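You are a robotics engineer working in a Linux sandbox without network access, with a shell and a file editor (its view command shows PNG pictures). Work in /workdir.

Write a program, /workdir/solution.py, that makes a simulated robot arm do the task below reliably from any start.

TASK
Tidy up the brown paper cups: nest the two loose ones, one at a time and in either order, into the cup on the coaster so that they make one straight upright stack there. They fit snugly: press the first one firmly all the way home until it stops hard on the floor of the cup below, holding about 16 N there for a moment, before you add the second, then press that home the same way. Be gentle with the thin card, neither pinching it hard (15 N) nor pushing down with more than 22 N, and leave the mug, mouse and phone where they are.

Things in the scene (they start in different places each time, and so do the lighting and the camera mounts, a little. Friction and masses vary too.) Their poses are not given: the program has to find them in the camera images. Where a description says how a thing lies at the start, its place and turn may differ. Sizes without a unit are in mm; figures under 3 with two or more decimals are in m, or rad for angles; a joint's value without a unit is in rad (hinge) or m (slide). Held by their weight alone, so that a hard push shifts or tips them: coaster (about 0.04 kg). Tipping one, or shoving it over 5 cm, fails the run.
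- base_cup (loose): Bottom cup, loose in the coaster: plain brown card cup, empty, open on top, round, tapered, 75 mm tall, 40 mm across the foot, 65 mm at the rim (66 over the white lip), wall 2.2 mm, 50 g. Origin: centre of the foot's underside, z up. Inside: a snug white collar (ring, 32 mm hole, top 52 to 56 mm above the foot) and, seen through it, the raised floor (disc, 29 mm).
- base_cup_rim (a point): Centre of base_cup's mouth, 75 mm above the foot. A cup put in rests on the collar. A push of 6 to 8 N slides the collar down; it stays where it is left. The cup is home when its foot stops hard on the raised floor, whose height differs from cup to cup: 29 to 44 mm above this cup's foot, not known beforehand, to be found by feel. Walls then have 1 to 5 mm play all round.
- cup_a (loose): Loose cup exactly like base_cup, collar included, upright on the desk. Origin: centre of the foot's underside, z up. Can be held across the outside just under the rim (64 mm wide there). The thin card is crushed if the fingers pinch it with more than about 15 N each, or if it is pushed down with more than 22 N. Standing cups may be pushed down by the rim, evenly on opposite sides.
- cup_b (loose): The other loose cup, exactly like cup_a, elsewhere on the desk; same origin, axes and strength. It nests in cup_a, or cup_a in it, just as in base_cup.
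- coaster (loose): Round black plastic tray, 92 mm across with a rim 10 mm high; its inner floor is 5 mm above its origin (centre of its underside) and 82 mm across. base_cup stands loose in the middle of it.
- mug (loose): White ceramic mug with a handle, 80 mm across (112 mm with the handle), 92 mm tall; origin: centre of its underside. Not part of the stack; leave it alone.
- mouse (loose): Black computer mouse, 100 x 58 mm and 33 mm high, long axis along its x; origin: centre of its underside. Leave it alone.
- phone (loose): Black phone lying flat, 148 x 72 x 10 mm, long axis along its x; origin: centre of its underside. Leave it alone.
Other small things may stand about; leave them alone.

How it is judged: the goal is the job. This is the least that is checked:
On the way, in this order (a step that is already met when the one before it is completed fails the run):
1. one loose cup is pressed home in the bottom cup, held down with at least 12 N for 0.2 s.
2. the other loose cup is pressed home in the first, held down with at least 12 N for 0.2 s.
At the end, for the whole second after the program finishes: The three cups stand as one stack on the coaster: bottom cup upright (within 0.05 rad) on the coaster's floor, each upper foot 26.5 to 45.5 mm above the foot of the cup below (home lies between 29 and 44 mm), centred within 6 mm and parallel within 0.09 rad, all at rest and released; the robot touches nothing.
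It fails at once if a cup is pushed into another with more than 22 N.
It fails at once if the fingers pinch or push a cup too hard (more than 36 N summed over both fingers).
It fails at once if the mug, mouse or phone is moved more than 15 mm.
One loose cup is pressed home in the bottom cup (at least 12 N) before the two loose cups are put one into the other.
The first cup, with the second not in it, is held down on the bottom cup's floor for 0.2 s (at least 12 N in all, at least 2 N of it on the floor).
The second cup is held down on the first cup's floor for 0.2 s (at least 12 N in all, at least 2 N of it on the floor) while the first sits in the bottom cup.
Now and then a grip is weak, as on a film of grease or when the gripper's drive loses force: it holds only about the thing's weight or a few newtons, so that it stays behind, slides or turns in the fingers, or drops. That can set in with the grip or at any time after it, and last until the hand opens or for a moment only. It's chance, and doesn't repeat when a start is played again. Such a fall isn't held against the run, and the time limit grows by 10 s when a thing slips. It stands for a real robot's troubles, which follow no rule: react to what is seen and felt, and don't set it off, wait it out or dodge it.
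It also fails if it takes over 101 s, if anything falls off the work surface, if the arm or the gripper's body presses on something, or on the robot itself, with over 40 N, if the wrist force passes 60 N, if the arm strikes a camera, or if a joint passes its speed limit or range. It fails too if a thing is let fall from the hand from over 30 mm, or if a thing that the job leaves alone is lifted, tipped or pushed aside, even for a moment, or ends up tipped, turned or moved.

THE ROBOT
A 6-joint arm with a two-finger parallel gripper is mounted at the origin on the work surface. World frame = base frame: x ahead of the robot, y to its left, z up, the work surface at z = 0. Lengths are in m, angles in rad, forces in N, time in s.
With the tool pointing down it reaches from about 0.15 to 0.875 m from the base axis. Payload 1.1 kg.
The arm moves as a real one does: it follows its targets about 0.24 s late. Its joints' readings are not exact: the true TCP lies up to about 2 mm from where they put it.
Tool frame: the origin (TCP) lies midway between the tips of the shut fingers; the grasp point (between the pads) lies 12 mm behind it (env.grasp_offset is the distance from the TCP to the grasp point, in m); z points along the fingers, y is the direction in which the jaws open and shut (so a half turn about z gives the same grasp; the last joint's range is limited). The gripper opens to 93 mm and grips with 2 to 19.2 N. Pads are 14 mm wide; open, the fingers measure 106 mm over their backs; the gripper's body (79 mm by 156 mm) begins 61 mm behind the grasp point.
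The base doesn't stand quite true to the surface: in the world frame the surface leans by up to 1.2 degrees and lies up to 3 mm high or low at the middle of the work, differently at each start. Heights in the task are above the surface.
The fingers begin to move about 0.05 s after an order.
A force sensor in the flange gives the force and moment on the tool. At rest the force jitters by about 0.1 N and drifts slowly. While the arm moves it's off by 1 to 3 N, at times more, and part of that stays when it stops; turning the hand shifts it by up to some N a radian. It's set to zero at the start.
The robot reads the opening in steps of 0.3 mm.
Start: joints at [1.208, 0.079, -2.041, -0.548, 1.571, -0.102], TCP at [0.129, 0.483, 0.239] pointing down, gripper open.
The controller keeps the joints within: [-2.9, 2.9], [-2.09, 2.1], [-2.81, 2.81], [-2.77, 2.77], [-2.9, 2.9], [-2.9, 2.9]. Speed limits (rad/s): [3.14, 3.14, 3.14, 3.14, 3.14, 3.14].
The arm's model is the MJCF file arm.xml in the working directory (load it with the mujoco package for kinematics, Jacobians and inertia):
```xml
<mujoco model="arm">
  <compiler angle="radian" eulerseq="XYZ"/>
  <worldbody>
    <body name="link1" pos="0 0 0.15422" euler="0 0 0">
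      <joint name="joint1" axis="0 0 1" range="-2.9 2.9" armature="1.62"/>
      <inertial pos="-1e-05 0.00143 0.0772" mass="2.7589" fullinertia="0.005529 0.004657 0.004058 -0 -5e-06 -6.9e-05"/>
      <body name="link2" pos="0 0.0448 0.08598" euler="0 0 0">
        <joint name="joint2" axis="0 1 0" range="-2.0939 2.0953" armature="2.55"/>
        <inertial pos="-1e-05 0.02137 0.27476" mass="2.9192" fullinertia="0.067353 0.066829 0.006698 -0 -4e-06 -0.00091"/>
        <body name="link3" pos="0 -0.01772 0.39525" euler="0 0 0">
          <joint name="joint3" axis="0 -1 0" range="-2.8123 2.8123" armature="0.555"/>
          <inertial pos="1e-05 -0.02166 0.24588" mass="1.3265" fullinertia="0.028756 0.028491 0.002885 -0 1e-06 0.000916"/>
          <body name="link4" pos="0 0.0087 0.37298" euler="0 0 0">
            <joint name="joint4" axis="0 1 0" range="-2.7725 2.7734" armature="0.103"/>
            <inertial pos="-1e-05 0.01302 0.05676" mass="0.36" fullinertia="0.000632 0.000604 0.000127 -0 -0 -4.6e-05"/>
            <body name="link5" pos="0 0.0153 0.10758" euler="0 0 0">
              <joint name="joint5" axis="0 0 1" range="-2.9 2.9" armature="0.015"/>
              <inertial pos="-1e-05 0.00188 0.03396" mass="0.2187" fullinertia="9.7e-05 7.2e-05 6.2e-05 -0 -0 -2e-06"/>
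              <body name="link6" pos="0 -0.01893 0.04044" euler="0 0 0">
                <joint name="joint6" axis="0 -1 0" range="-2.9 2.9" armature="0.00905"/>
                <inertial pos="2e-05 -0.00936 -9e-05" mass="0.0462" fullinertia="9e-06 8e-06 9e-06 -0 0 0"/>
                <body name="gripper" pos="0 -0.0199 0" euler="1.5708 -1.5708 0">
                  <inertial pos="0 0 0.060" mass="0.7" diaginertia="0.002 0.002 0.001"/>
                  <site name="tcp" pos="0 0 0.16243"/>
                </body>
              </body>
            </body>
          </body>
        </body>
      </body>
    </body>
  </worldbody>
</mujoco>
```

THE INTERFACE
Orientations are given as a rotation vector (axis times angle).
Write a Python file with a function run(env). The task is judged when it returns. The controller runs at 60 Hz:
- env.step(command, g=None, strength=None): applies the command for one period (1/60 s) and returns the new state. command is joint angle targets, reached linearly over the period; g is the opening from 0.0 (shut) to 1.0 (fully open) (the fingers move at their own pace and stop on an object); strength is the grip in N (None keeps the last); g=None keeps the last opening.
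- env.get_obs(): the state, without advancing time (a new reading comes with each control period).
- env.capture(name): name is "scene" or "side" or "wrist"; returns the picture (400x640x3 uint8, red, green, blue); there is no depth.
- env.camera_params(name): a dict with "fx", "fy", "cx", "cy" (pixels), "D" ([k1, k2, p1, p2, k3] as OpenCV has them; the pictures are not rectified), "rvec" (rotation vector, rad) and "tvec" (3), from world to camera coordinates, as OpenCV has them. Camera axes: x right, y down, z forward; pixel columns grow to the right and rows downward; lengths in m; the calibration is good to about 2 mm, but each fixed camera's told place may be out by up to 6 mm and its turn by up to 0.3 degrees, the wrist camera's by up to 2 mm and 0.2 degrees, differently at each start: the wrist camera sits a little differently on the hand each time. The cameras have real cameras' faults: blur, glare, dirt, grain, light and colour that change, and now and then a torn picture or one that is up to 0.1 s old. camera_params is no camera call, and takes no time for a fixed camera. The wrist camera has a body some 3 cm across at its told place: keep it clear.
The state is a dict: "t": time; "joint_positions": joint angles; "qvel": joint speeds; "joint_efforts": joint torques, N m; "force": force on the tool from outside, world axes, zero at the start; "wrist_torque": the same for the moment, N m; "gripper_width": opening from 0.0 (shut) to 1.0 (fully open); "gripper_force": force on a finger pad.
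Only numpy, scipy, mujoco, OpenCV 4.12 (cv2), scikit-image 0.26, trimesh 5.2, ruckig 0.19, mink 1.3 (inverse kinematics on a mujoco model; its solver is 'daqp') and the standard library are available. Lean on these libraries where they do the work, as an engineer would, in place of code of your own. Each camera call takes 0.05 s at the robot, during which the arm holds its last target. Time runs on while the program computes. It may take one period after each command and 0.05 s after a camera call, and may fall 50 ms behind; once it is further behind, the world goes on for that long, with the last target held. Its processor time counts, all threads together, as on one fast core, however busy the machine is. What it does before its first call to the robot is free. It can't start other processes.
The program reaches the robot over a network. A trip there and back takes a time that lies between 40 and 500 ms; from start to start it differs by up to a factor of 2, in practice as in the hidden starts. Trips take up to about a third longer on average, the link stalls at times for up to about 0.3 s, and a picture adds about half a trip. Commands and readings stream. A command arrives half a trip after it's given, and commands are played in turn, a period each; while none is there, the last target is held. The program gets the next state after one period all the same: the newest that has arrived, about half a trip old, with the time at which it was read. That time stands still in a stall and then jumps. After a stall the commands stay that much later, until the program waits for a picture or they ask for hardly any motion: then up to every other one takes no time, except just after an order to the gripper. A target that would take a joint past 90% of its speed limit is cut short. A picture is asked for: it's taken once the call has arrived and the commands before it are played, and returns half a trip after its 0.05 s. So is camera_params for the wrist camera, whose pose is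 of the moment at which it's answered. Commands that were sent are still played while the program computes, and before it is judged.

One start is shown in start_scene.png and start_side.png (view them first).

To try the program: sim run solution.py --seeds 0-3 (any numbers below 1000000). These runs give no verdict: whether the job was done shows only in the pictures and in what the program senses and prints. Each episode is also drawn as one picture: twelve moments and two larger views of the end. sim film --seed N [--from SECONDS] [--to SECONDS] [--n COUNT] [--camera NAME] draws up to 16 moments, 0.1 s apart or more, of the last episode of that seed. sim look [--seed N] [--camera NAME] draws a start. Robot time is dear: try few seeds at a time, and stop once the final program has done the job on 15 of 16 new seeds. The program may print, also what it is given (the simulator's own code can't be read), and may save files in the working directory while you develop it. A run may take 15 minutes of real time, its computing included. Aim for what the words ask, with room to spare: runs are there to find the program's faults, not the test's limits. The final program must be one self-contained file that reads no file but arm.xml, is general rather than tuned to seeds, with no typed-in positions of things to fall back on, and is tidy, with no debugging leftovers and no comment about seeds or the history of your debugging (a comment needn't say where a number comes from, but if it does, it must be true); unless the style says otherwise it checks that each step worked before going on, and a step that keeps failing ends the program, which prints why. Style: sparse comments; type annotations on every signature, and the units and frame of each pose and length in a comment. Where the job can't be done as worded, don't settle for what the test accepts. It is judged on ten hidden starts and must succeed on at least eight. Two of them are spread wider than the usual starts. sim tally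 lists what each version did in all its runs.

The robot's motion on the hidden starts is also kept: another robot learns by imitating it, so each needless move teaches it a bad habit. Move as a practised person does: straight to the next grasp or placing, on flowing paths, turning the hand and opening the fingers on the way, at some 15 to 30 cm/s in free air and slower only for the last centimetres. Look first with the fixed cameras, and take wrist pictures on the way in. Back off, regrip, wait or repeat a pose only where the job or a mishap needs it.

View /workdir/start_scene.png

View /workdir/start_side.png

```bash
cd /workdir; ls -la; cat arm.xml; sim --help; sim run --help; sim look --help; nproc; python --version
```

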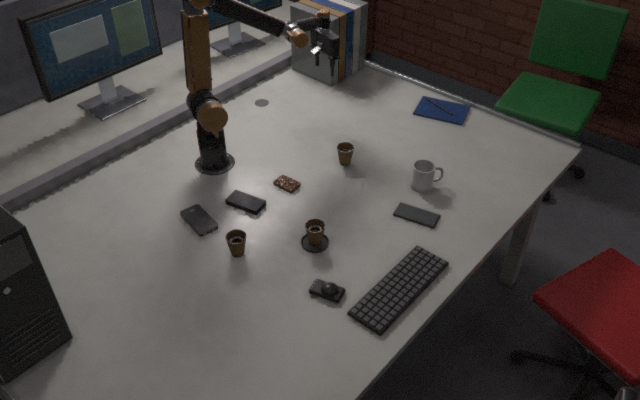

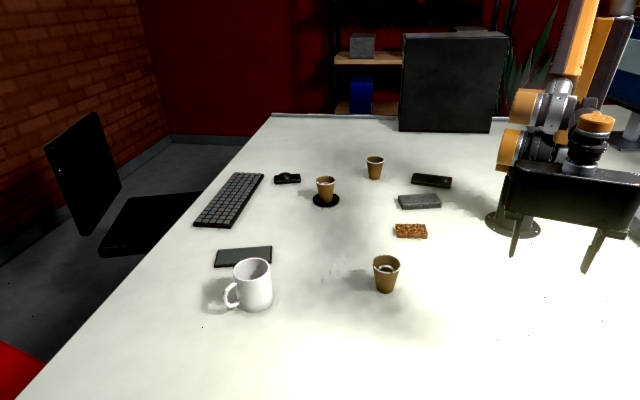

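```text
total 616
drwxr-xr-x  3 agent agent   4096 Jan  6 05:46 .
drwxr-xr-x 23 root  root    4096 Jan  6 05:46 ..
-rw-r--r--  1 agent agent   2072 Jan  1  1970 arm.xml
drwxr-xr-x  2 agent agent   4096 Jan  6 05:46 pics
-rw-r--r--  1 agent agent 367735 Jan  1  1970 start_scene.png
-rw-r--r--  1 agent agent 245195 Jan  1  1970 start_side.png
<mujoco model="arm">
  <compiler angle="radian" eulerseq="XYZ"/>
  <worldbody>
    <body name="link1" pos="0 0 0.15422" euler="0 0 0">
      <joint name="joint1" axis="0 0 1" range="-2.9 2.9" armature="1.62"/>
      <inertial pos="-1e-05 0.00143 0.0772" mass="2.7589" fullinertia="0.005529 0.004657 0.004058 -0 -5e-06 -6.9e-05"/>
      <body name="link2" pos="0 0.0448 0.08598" euler="0 0 0">
        <joint name="joint2" axis="0 1 0" range="-2.0939 2.0953" armature="2.55"/>
        <inertial pos="-1e-05 0.02137 0.27476" mass="2.9192" fullinertia="0.067353 0.066829 0.006698 -0 -4e-06 -0.00091"/>
        <body name="link3" pos="0 -0.01772 0.39525" euler="0 0 0">
          <joint name="joint3" axis="0 -1 0" range="-2.8123 2.8123" armature="0.555"/>
          <inertial pos="1e-05 -0.02166 0.24588" mass="1.3265" fullinertia="0.028756 0.028491 0.002885 -0 1e-06 0.000916"/>
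          <body name="link4" pos="0 0.0087 0.37298" euler="0 0 0">
            <joint name="joint4" axis="0 1 0" range="-2.7725 2.7734" armature="0.103"/>
            <inertial pos="-1e-05 0.01302 0.05676" mass="0.36" fullinertia="0.000632 0.000604 0.000127 -0 -0 -4.6e-05"/>
            <body name="link5" pos="0 0.0153 0.10758" euler="0 0 0">
              <joint name="joint5" axis="0 0 1" range="-2.9 2.9" armature="0.015"/>
              <inertial pos="-1e-05 0.00188 0.03396" mass="0.2187" fullinertia="9.7e-05 7.2e-05 6.2e-05 -0 -0 -2e-06"/>
              <body name="link6" pos="0 -0.01893 0.04044" euler="0 0 0">
                <joint name="joint6" axis="0 -1 0" range="-2.9 2.9" armature="0.00905"/>
                <inertial pos="2e-05 -0.00936 -9e-05" mass="0.0462" fullinertia="9e-06 8e-06 9e-06 -0 0 0"/>
                <body name="gripper" pos="0 -0.0199 0" euler="1.5708 -1.5708 0">
                  <inertial pos="0 0 0.060" mass="0.7" diaginertia="0.002 0.002 0.001"/>
                  <site name="tcp" pos="0 0 0.16243"/>
                </body>
              </body>
            </body>
          </body>
        </body>
      </body>
    </body>
  </worldbody>
</mujoco>usage: sim [-h] {run,look,film,tally} ...

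positional arguments:
  {run,look,film,tally}

options:
  -h, --help            show this help message and exit
usage: sim run [-h] [--seeds SEEDS] [--film] program

positional arguments:
  program

options:
  -h, --help     show this help message and exit
  --seeds SEEDS
  --film
usage: sim look [-h] [--seed SEED] [--camera CAMERA]

options:
  -h, --help       show this help message and exit
  --seed SEED
  --camera CAMERA
4
Python 3.13.15
```

```bash
cd /workdir; for s in 1 2 3; do sim look --seed $s; done; sim look --seed 1 --camera wrist; ls pics; sim film --help; sim tally
```

```text
picture: /workdir/pics/look_1.png
picture: /workdir/pics/look_2.png
picture: /workdir/pics/look_3.png
picture: /workdir/pics/look_4.png
look_1.png
look_2.png
look_3.png
look_4.png
usage: sim film [-h] [--seed SEED] [--from START] [--to STOP] [--n N]
                [--camera CAMERA]

options:
  -h, --help       show this help message and exit
  --seed SEED
  --from START
  --to STOP
  --n N
  --camera CAMERA
no runs yet
```

View /workdir/pics/look_1.png

View /workdir/pics/look_2.png

View /workdir/pics/look_3.png

View /workdir/pics/look_4.png

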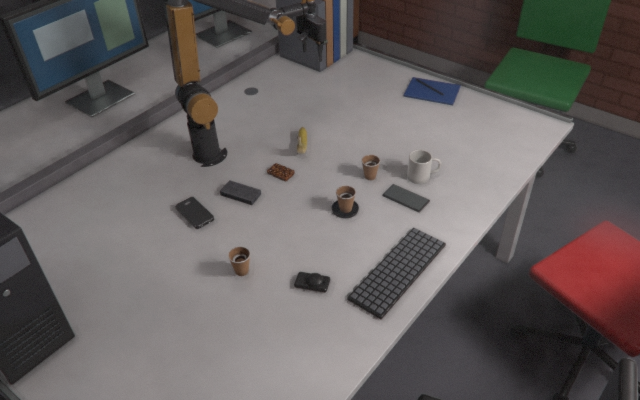

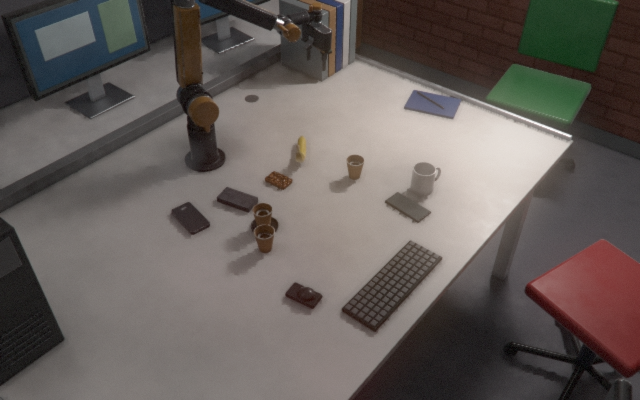

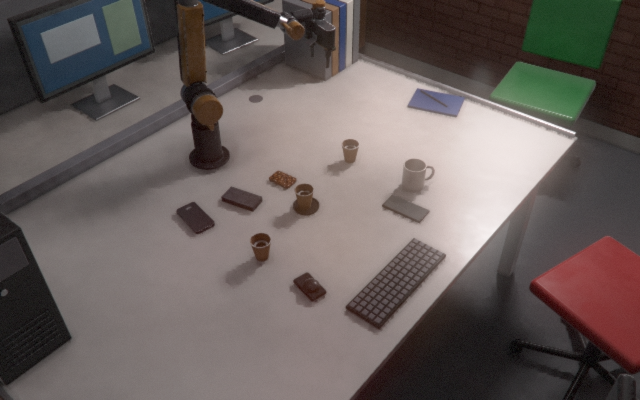

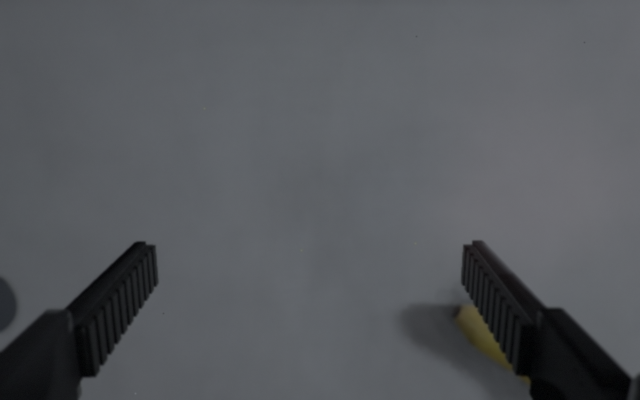

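```bash
mkdir -p /workdir/dev/data; cd /workdir; cat > dev/probe0.py <<'E'
import numpy as np, pickle, time, os
def run(env):
    o=env.get_obs(); print(o, env.grasp_offset)
    d={}
    for n in ('scene','side','wrist'):
        t=env.get_obs()['t']
        d[n]=(env.capture(n),env.camera_params(n))
        print(n,t,env.get_obs()['t'],d[n][1])
    d['q']=o['joint_positions']
    q=np.array(o['joint_positions']); ts=[]
    for i in range(8):
        ts.append(env.step(q)['t'])
    print(np.round(ts,3))
    k=len(os.listdir('/workdir/dev/data'))
    pickle.dump(d,open(f'/workdir/dev/data/s{k:03d}.pkl','wb'))
E
sim run dev/probe0.py --seeds 0; ls dev/data
```

```text
seed 0: ran (2.42 s)
  peaks (forces smoothed over 0.04 s; joint_speed as a share of its limit): {'wrist_N': 0.06, 'joint_speed': 0.0}
  printed:
    {'t': 0.0, 'joint_positions': array([ 1.2077001 ,  0.07885907, -2.04168819, -0.54762993,  1.57080233,
           -0.10230302]), 'qvel': array([ 0.00107337, -0.00395268, -0.00198101, -0.00124106, -0.00117814,
           -0.00034414]), 'joint_efforts': array([-5.18488109e-03, -1.25139460e+01,  8.45764022e+00, -1.67109896e+00,
           -5.05181252e-03,  6.83734021e-03]), 'force': array([0., 0., 0.]), 'wrist_torque': array([-5.71419150e-05, -8.04005000e-04,  4.86350986e-04]), 'gripper_force': 0.0, 'gripper_width': 1.001073883161512} 0.0115
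    scene 0.0 0.1833 {'fx': 605.4, 'fy': 605.4, 'cx': 328.0, 'cy': 205.0, 'D': array([0.0334, 0.    , 0.    , 0.    , 0.    ]), 'rvec': array([ 2.16756269,  0.78255932, -0.34534896]), 'tvec': array([-0.43081277, -0.17644957,  2.29122228])}
    side 0.1833 0.4167 {'fx': 377.7, 'fy': 377.7, 'cx': 326.7, 'cy': 198.5, 'D': array([0.0532, 0.    , 0.    , 0.    , 0.    ]), 'rvec': array([ 0.2482467 , -2.62110104,  1.52041768]), 'tvec': array([0.55879489, 0.11666051, 1.10041266])}
    wrist 0.4167 0.8417 {'fx': 492.0, 'fy': 492.0, 'cx': 319.6, 'cy': 169.0, 'D': array([ 0.16, -0.22,  0.  ,  0.  ,  0.  ]), 'rvec': array([-2.86212727,  0.37571578,  0.04807066]), 'tvec': array([-0.00159231,  0.45132905,  0.51252511])}
    [0.858 0.883 0.9   0.917 0.917 0.933 0.95  0.992]
seed 0 drawn, picture: /workdir/pics/film_1_0.png
1 run
s000.pkl
```

```bash
cd /workdir; cat > dev/probe0.py <<'E'
import numpy as np, pickle, time, os
def run(env):
    d={}
    for n in ('scene','side'):
        d[n]=(env.capture(n),env.camera_params(n))
    print(env.get_obs()['t'])
    k=len(os.listdir('/workdir/dev/data'))
    pickle.dump(d,open(f'/workdir/dev/data/s{k:03d}.pkl','wb'))
E
for s in $(seq 1 15); do sim run dev/probe0.py --seeds $s | grep -A1 printed | tail -1; done
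cat > dev/mont.py <<'E'
import pickle,glob,cv2,numpy as np
fs=sorted(glob.glob('dev/data/s*.pkl'))
for cam,(x0,x1,y0,y1) in dict(scene=(160,480,100,320),side=(180,500,130,350)).items():
    ims=[cv2.resize(pickle.load(open(f,'rb'))[cam][0][y0:y1,x0:x1,::-1],None,fx=1.5,fy=1.5,interpolation=cv2.INTER_CUBIC) for f in fs]
    cv2.imwrite(f'dev/m_{cam}.png',np.vstack([np.hstack(ims[i:i+4]) for i in range(0,16,4)]))
E
python dev/mont.py
```

View /workdir/dev/m_scene.png

View /workdir/dev/m_side.png

```text
    0.3917
    0.4083
    0.425
    0.425
    0.5167
    0.3917
    0.375
    0.5083
    0.4333
    0.3
    0.35
    0.375
    0.3167
    0.4583
    0.3667
```

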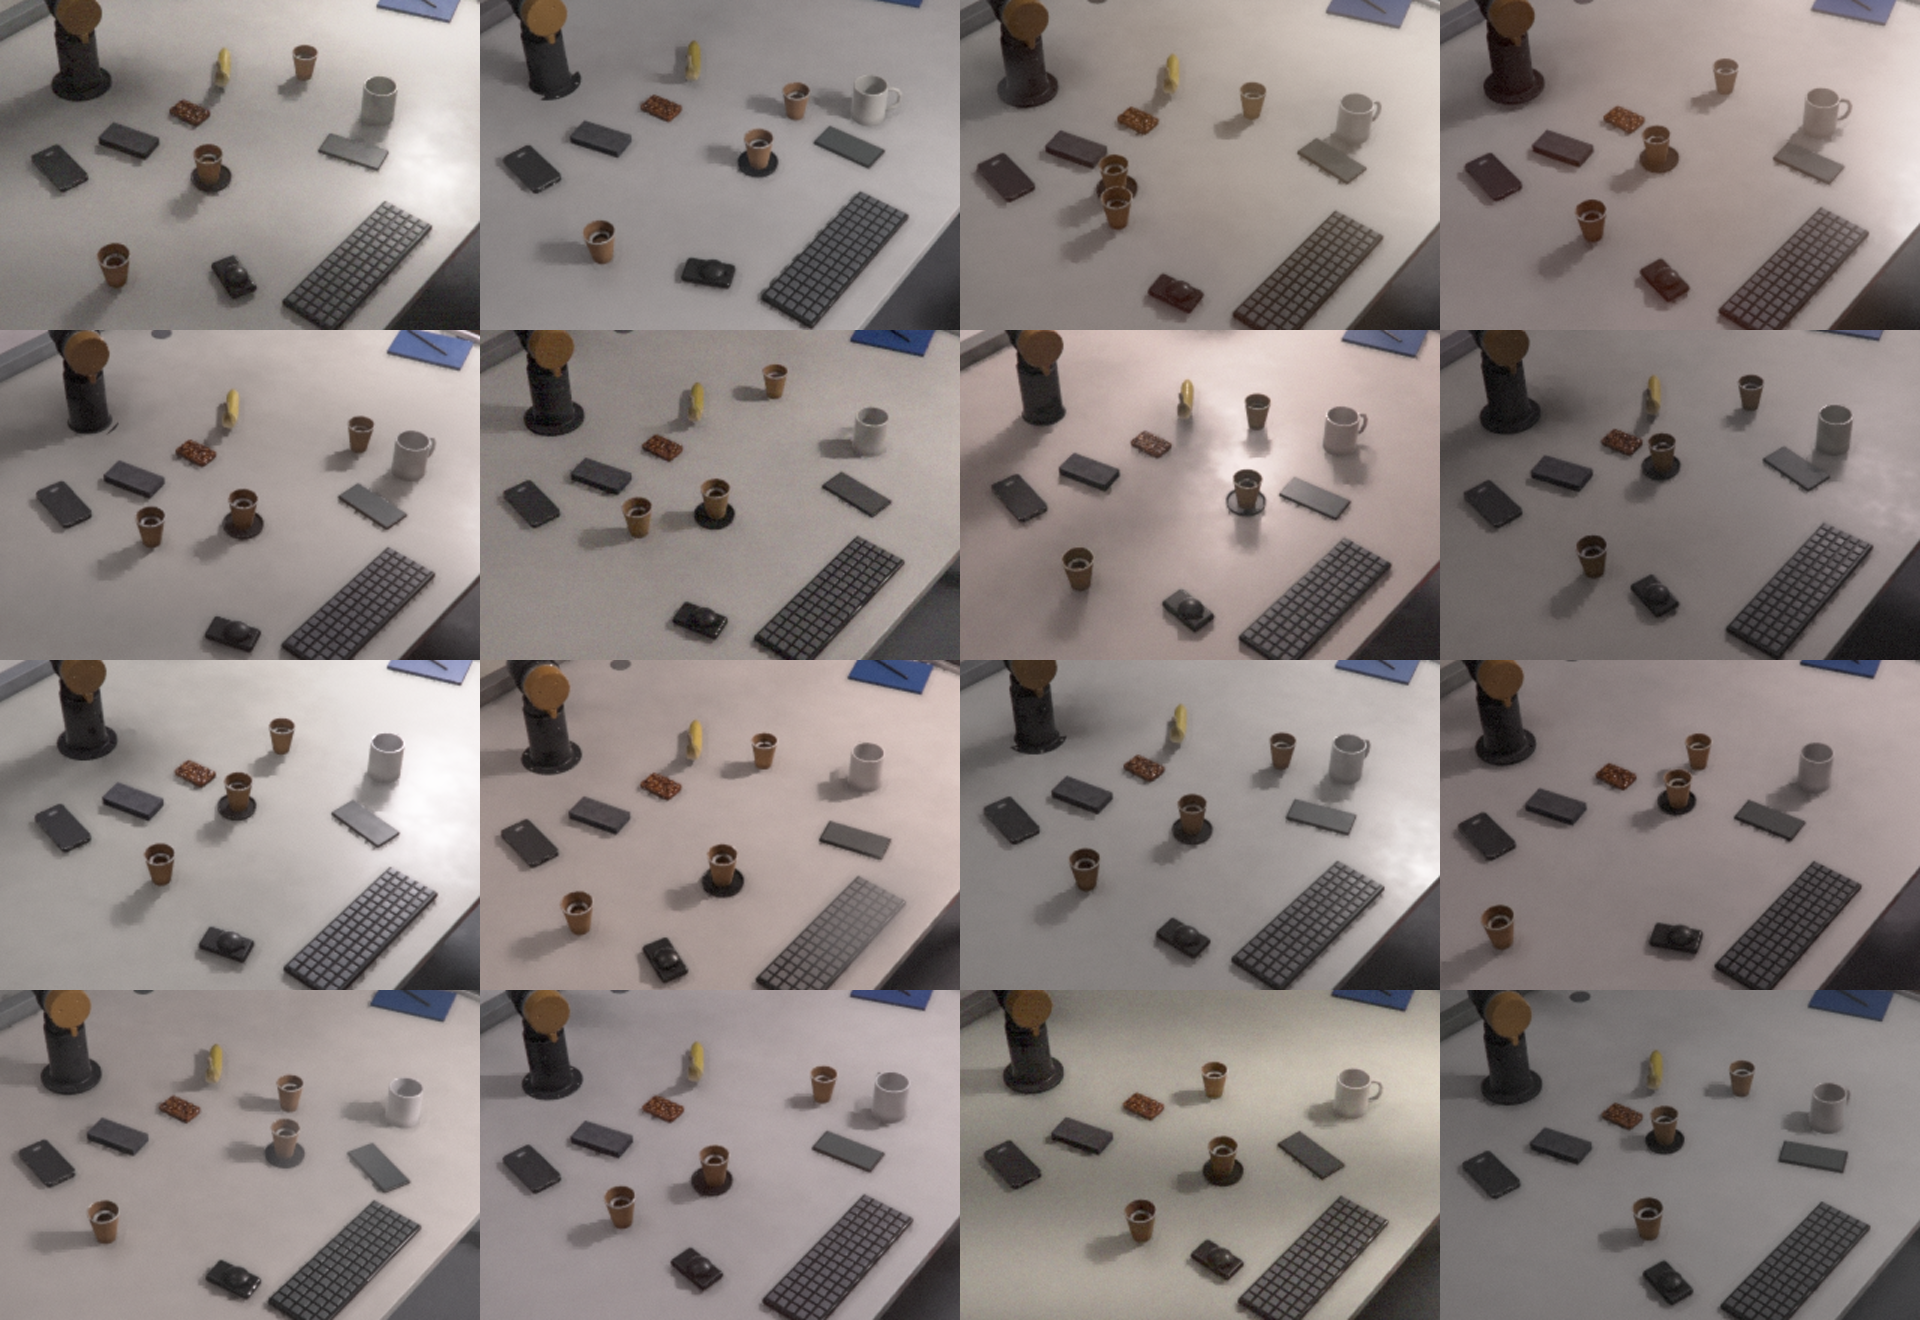

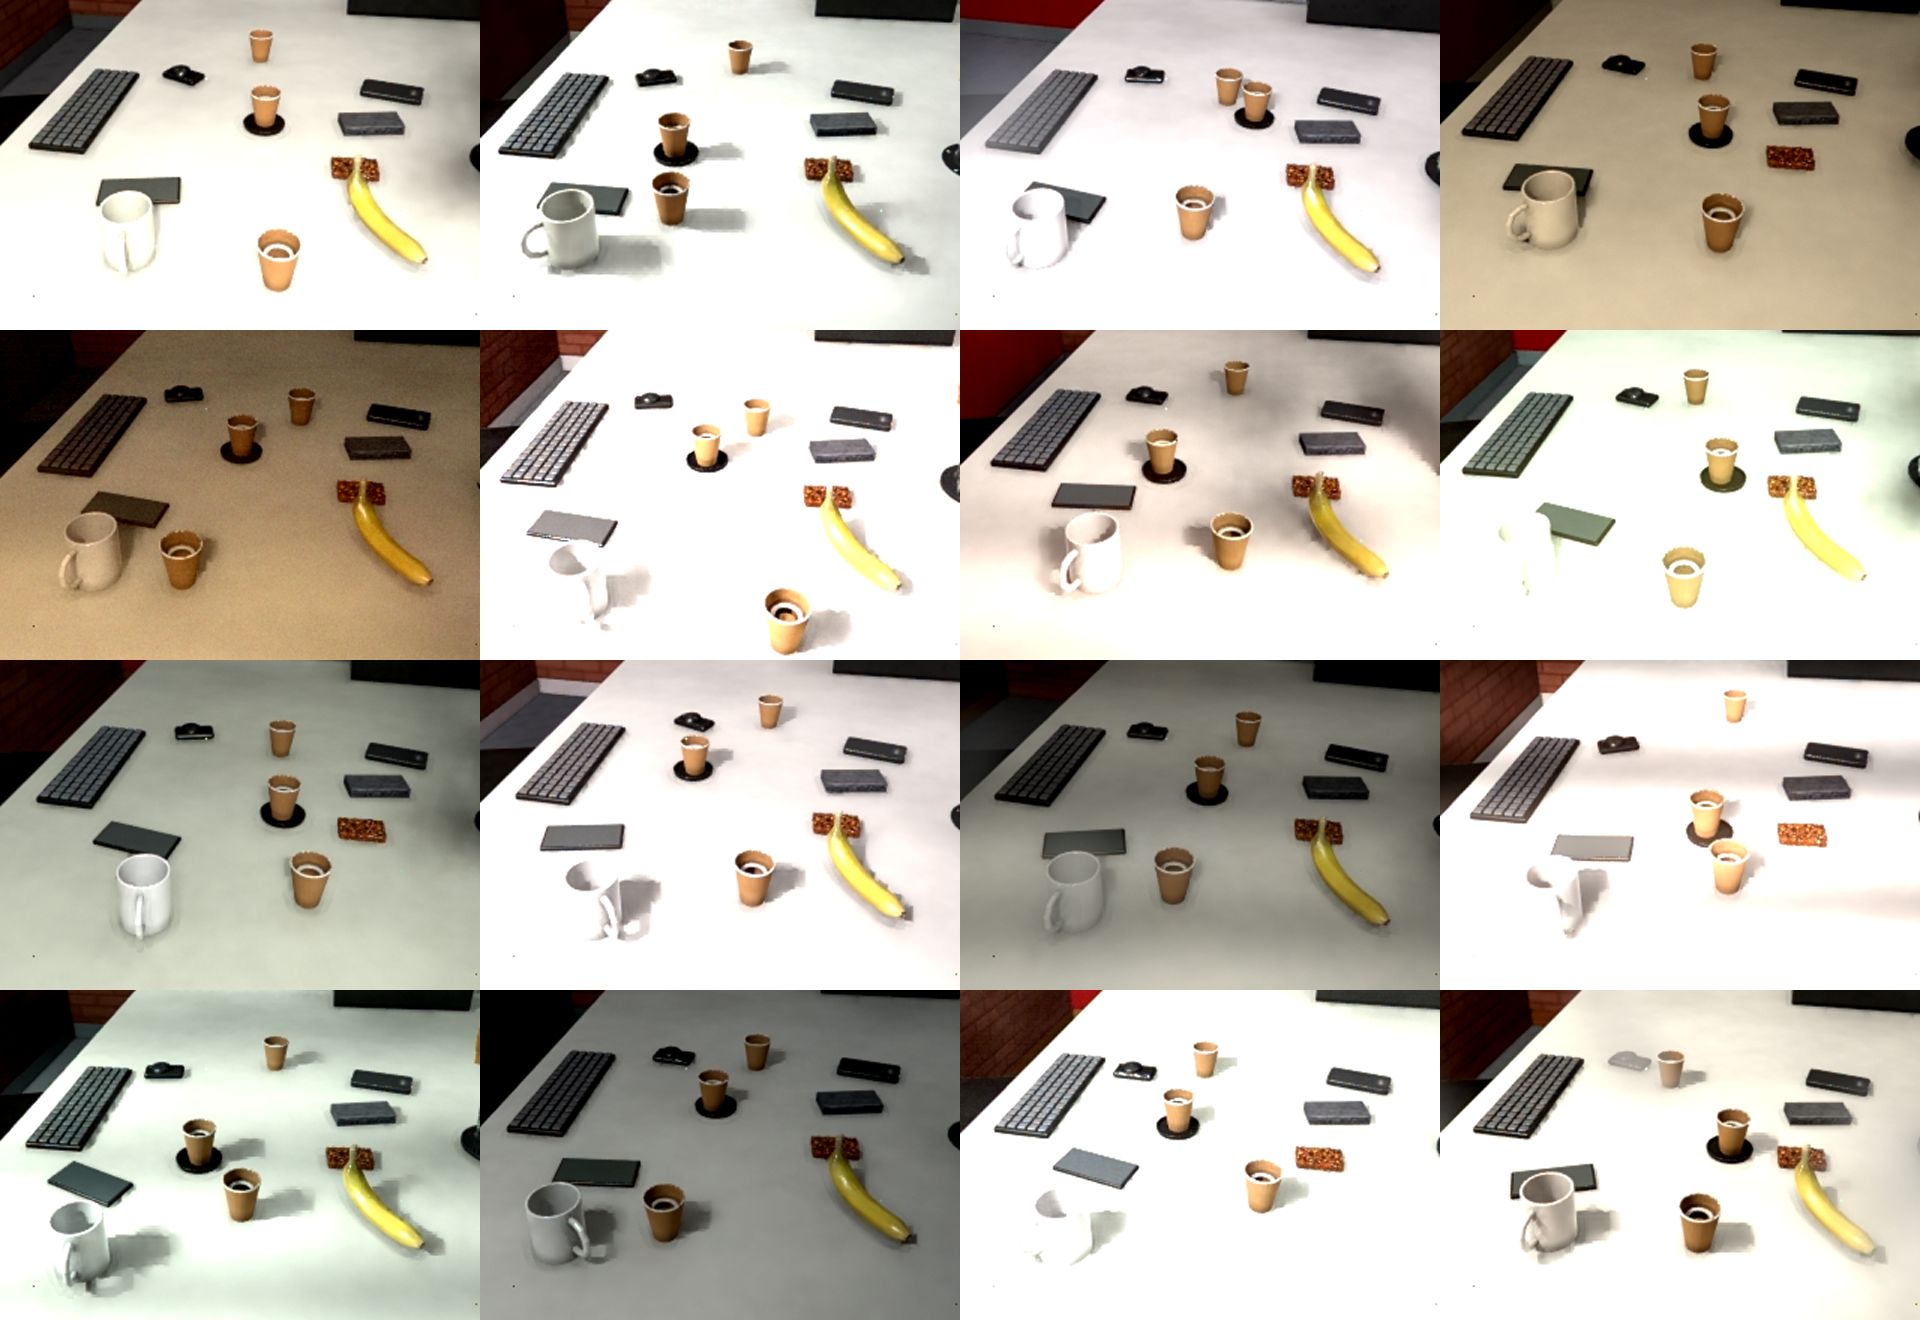

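```bash
cd /workdir; cat > dev/geo.py <<'E'
import pickle,mujoco,numpy as np,cv2
np.set_printoptions(precision=4,suppress=True)
d=pickle.load(open('dev/data/s000.pkl','rb'))
m=mujoco.MjModel.from_xml_path('arm.xml');D=mujoco.MjData(m);D.qpos[:]=d['q'];mujoco.mj_kinematics(m,D)
p=D.site_xpos[0];R=D.site_xmat[0].reshape(3,3);print(p,R)
for n in('scene','side','wrist'):
    c=d[n][1];Rc=cv2.Rodrigues(c['rvec'])[0].T;pc=-Rc@c['tvec'];print(n,pc,Rc)
print(R.T@(pc-p),R.T@Rc)
for P in([0,.0465,0],[0,-.0465,0],[0,0,0]):
  K=np.array([[c['fx'],0,c['cx']],[0,c['fy'],c['cy']],[0,0,1]])
  print(cv2.projectPoints((p+R@P)[None],c['rvec'],c['tvec'],K,c['D'])[0])
cv2.imwrite('dev/w.png',cv2.resize(d['wrist'][0][...,::-1],None,fx=2,fy=2))
E
python dev/geo.py
```

View /workdir/dev/w.png

```text
[0.1287 0.4825 0.2378] [[ 0.2578  0.9662 -0.0008]
 [ 0.9662 -0.2579 -0.002 ]
 [-0.0021 -0.0002 -1.    ]]
scene [ 1.4983 -1.1674  1.3633] [[ 0.7725  0.42   -0.4763]
 [ 0.6349 -0.4981  0.5906]
 [ 0.0108 -0.7586 -0.6514]]
side [0.3734 0.9872 0.6503] [[-0.9816 -0.0899  0.1686]
 [-0.191   0.4878 -0.8518]
 [-0.0057 -0.8683 -0.496 ]]
wrist [0.1477 0.5471 0.3812] [[ 0.9661 -0.2497 -0.0652]
 [-0.2581 -0.9345 -0.2453]
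 [ 0.0003  0.2539 -0.9672]]
[ 0.067   0.0017 -0.1435] [[-0.0002 -0.9678 -0.2518]
 [ 1.     -0.0003  0.0004]
 [-0.0005 -0.2518  0.9678]]
[[[463.237  260.9328]]]
[[[164.6804 261.1857]]]
[[[314.1423 260.0476]]]
```

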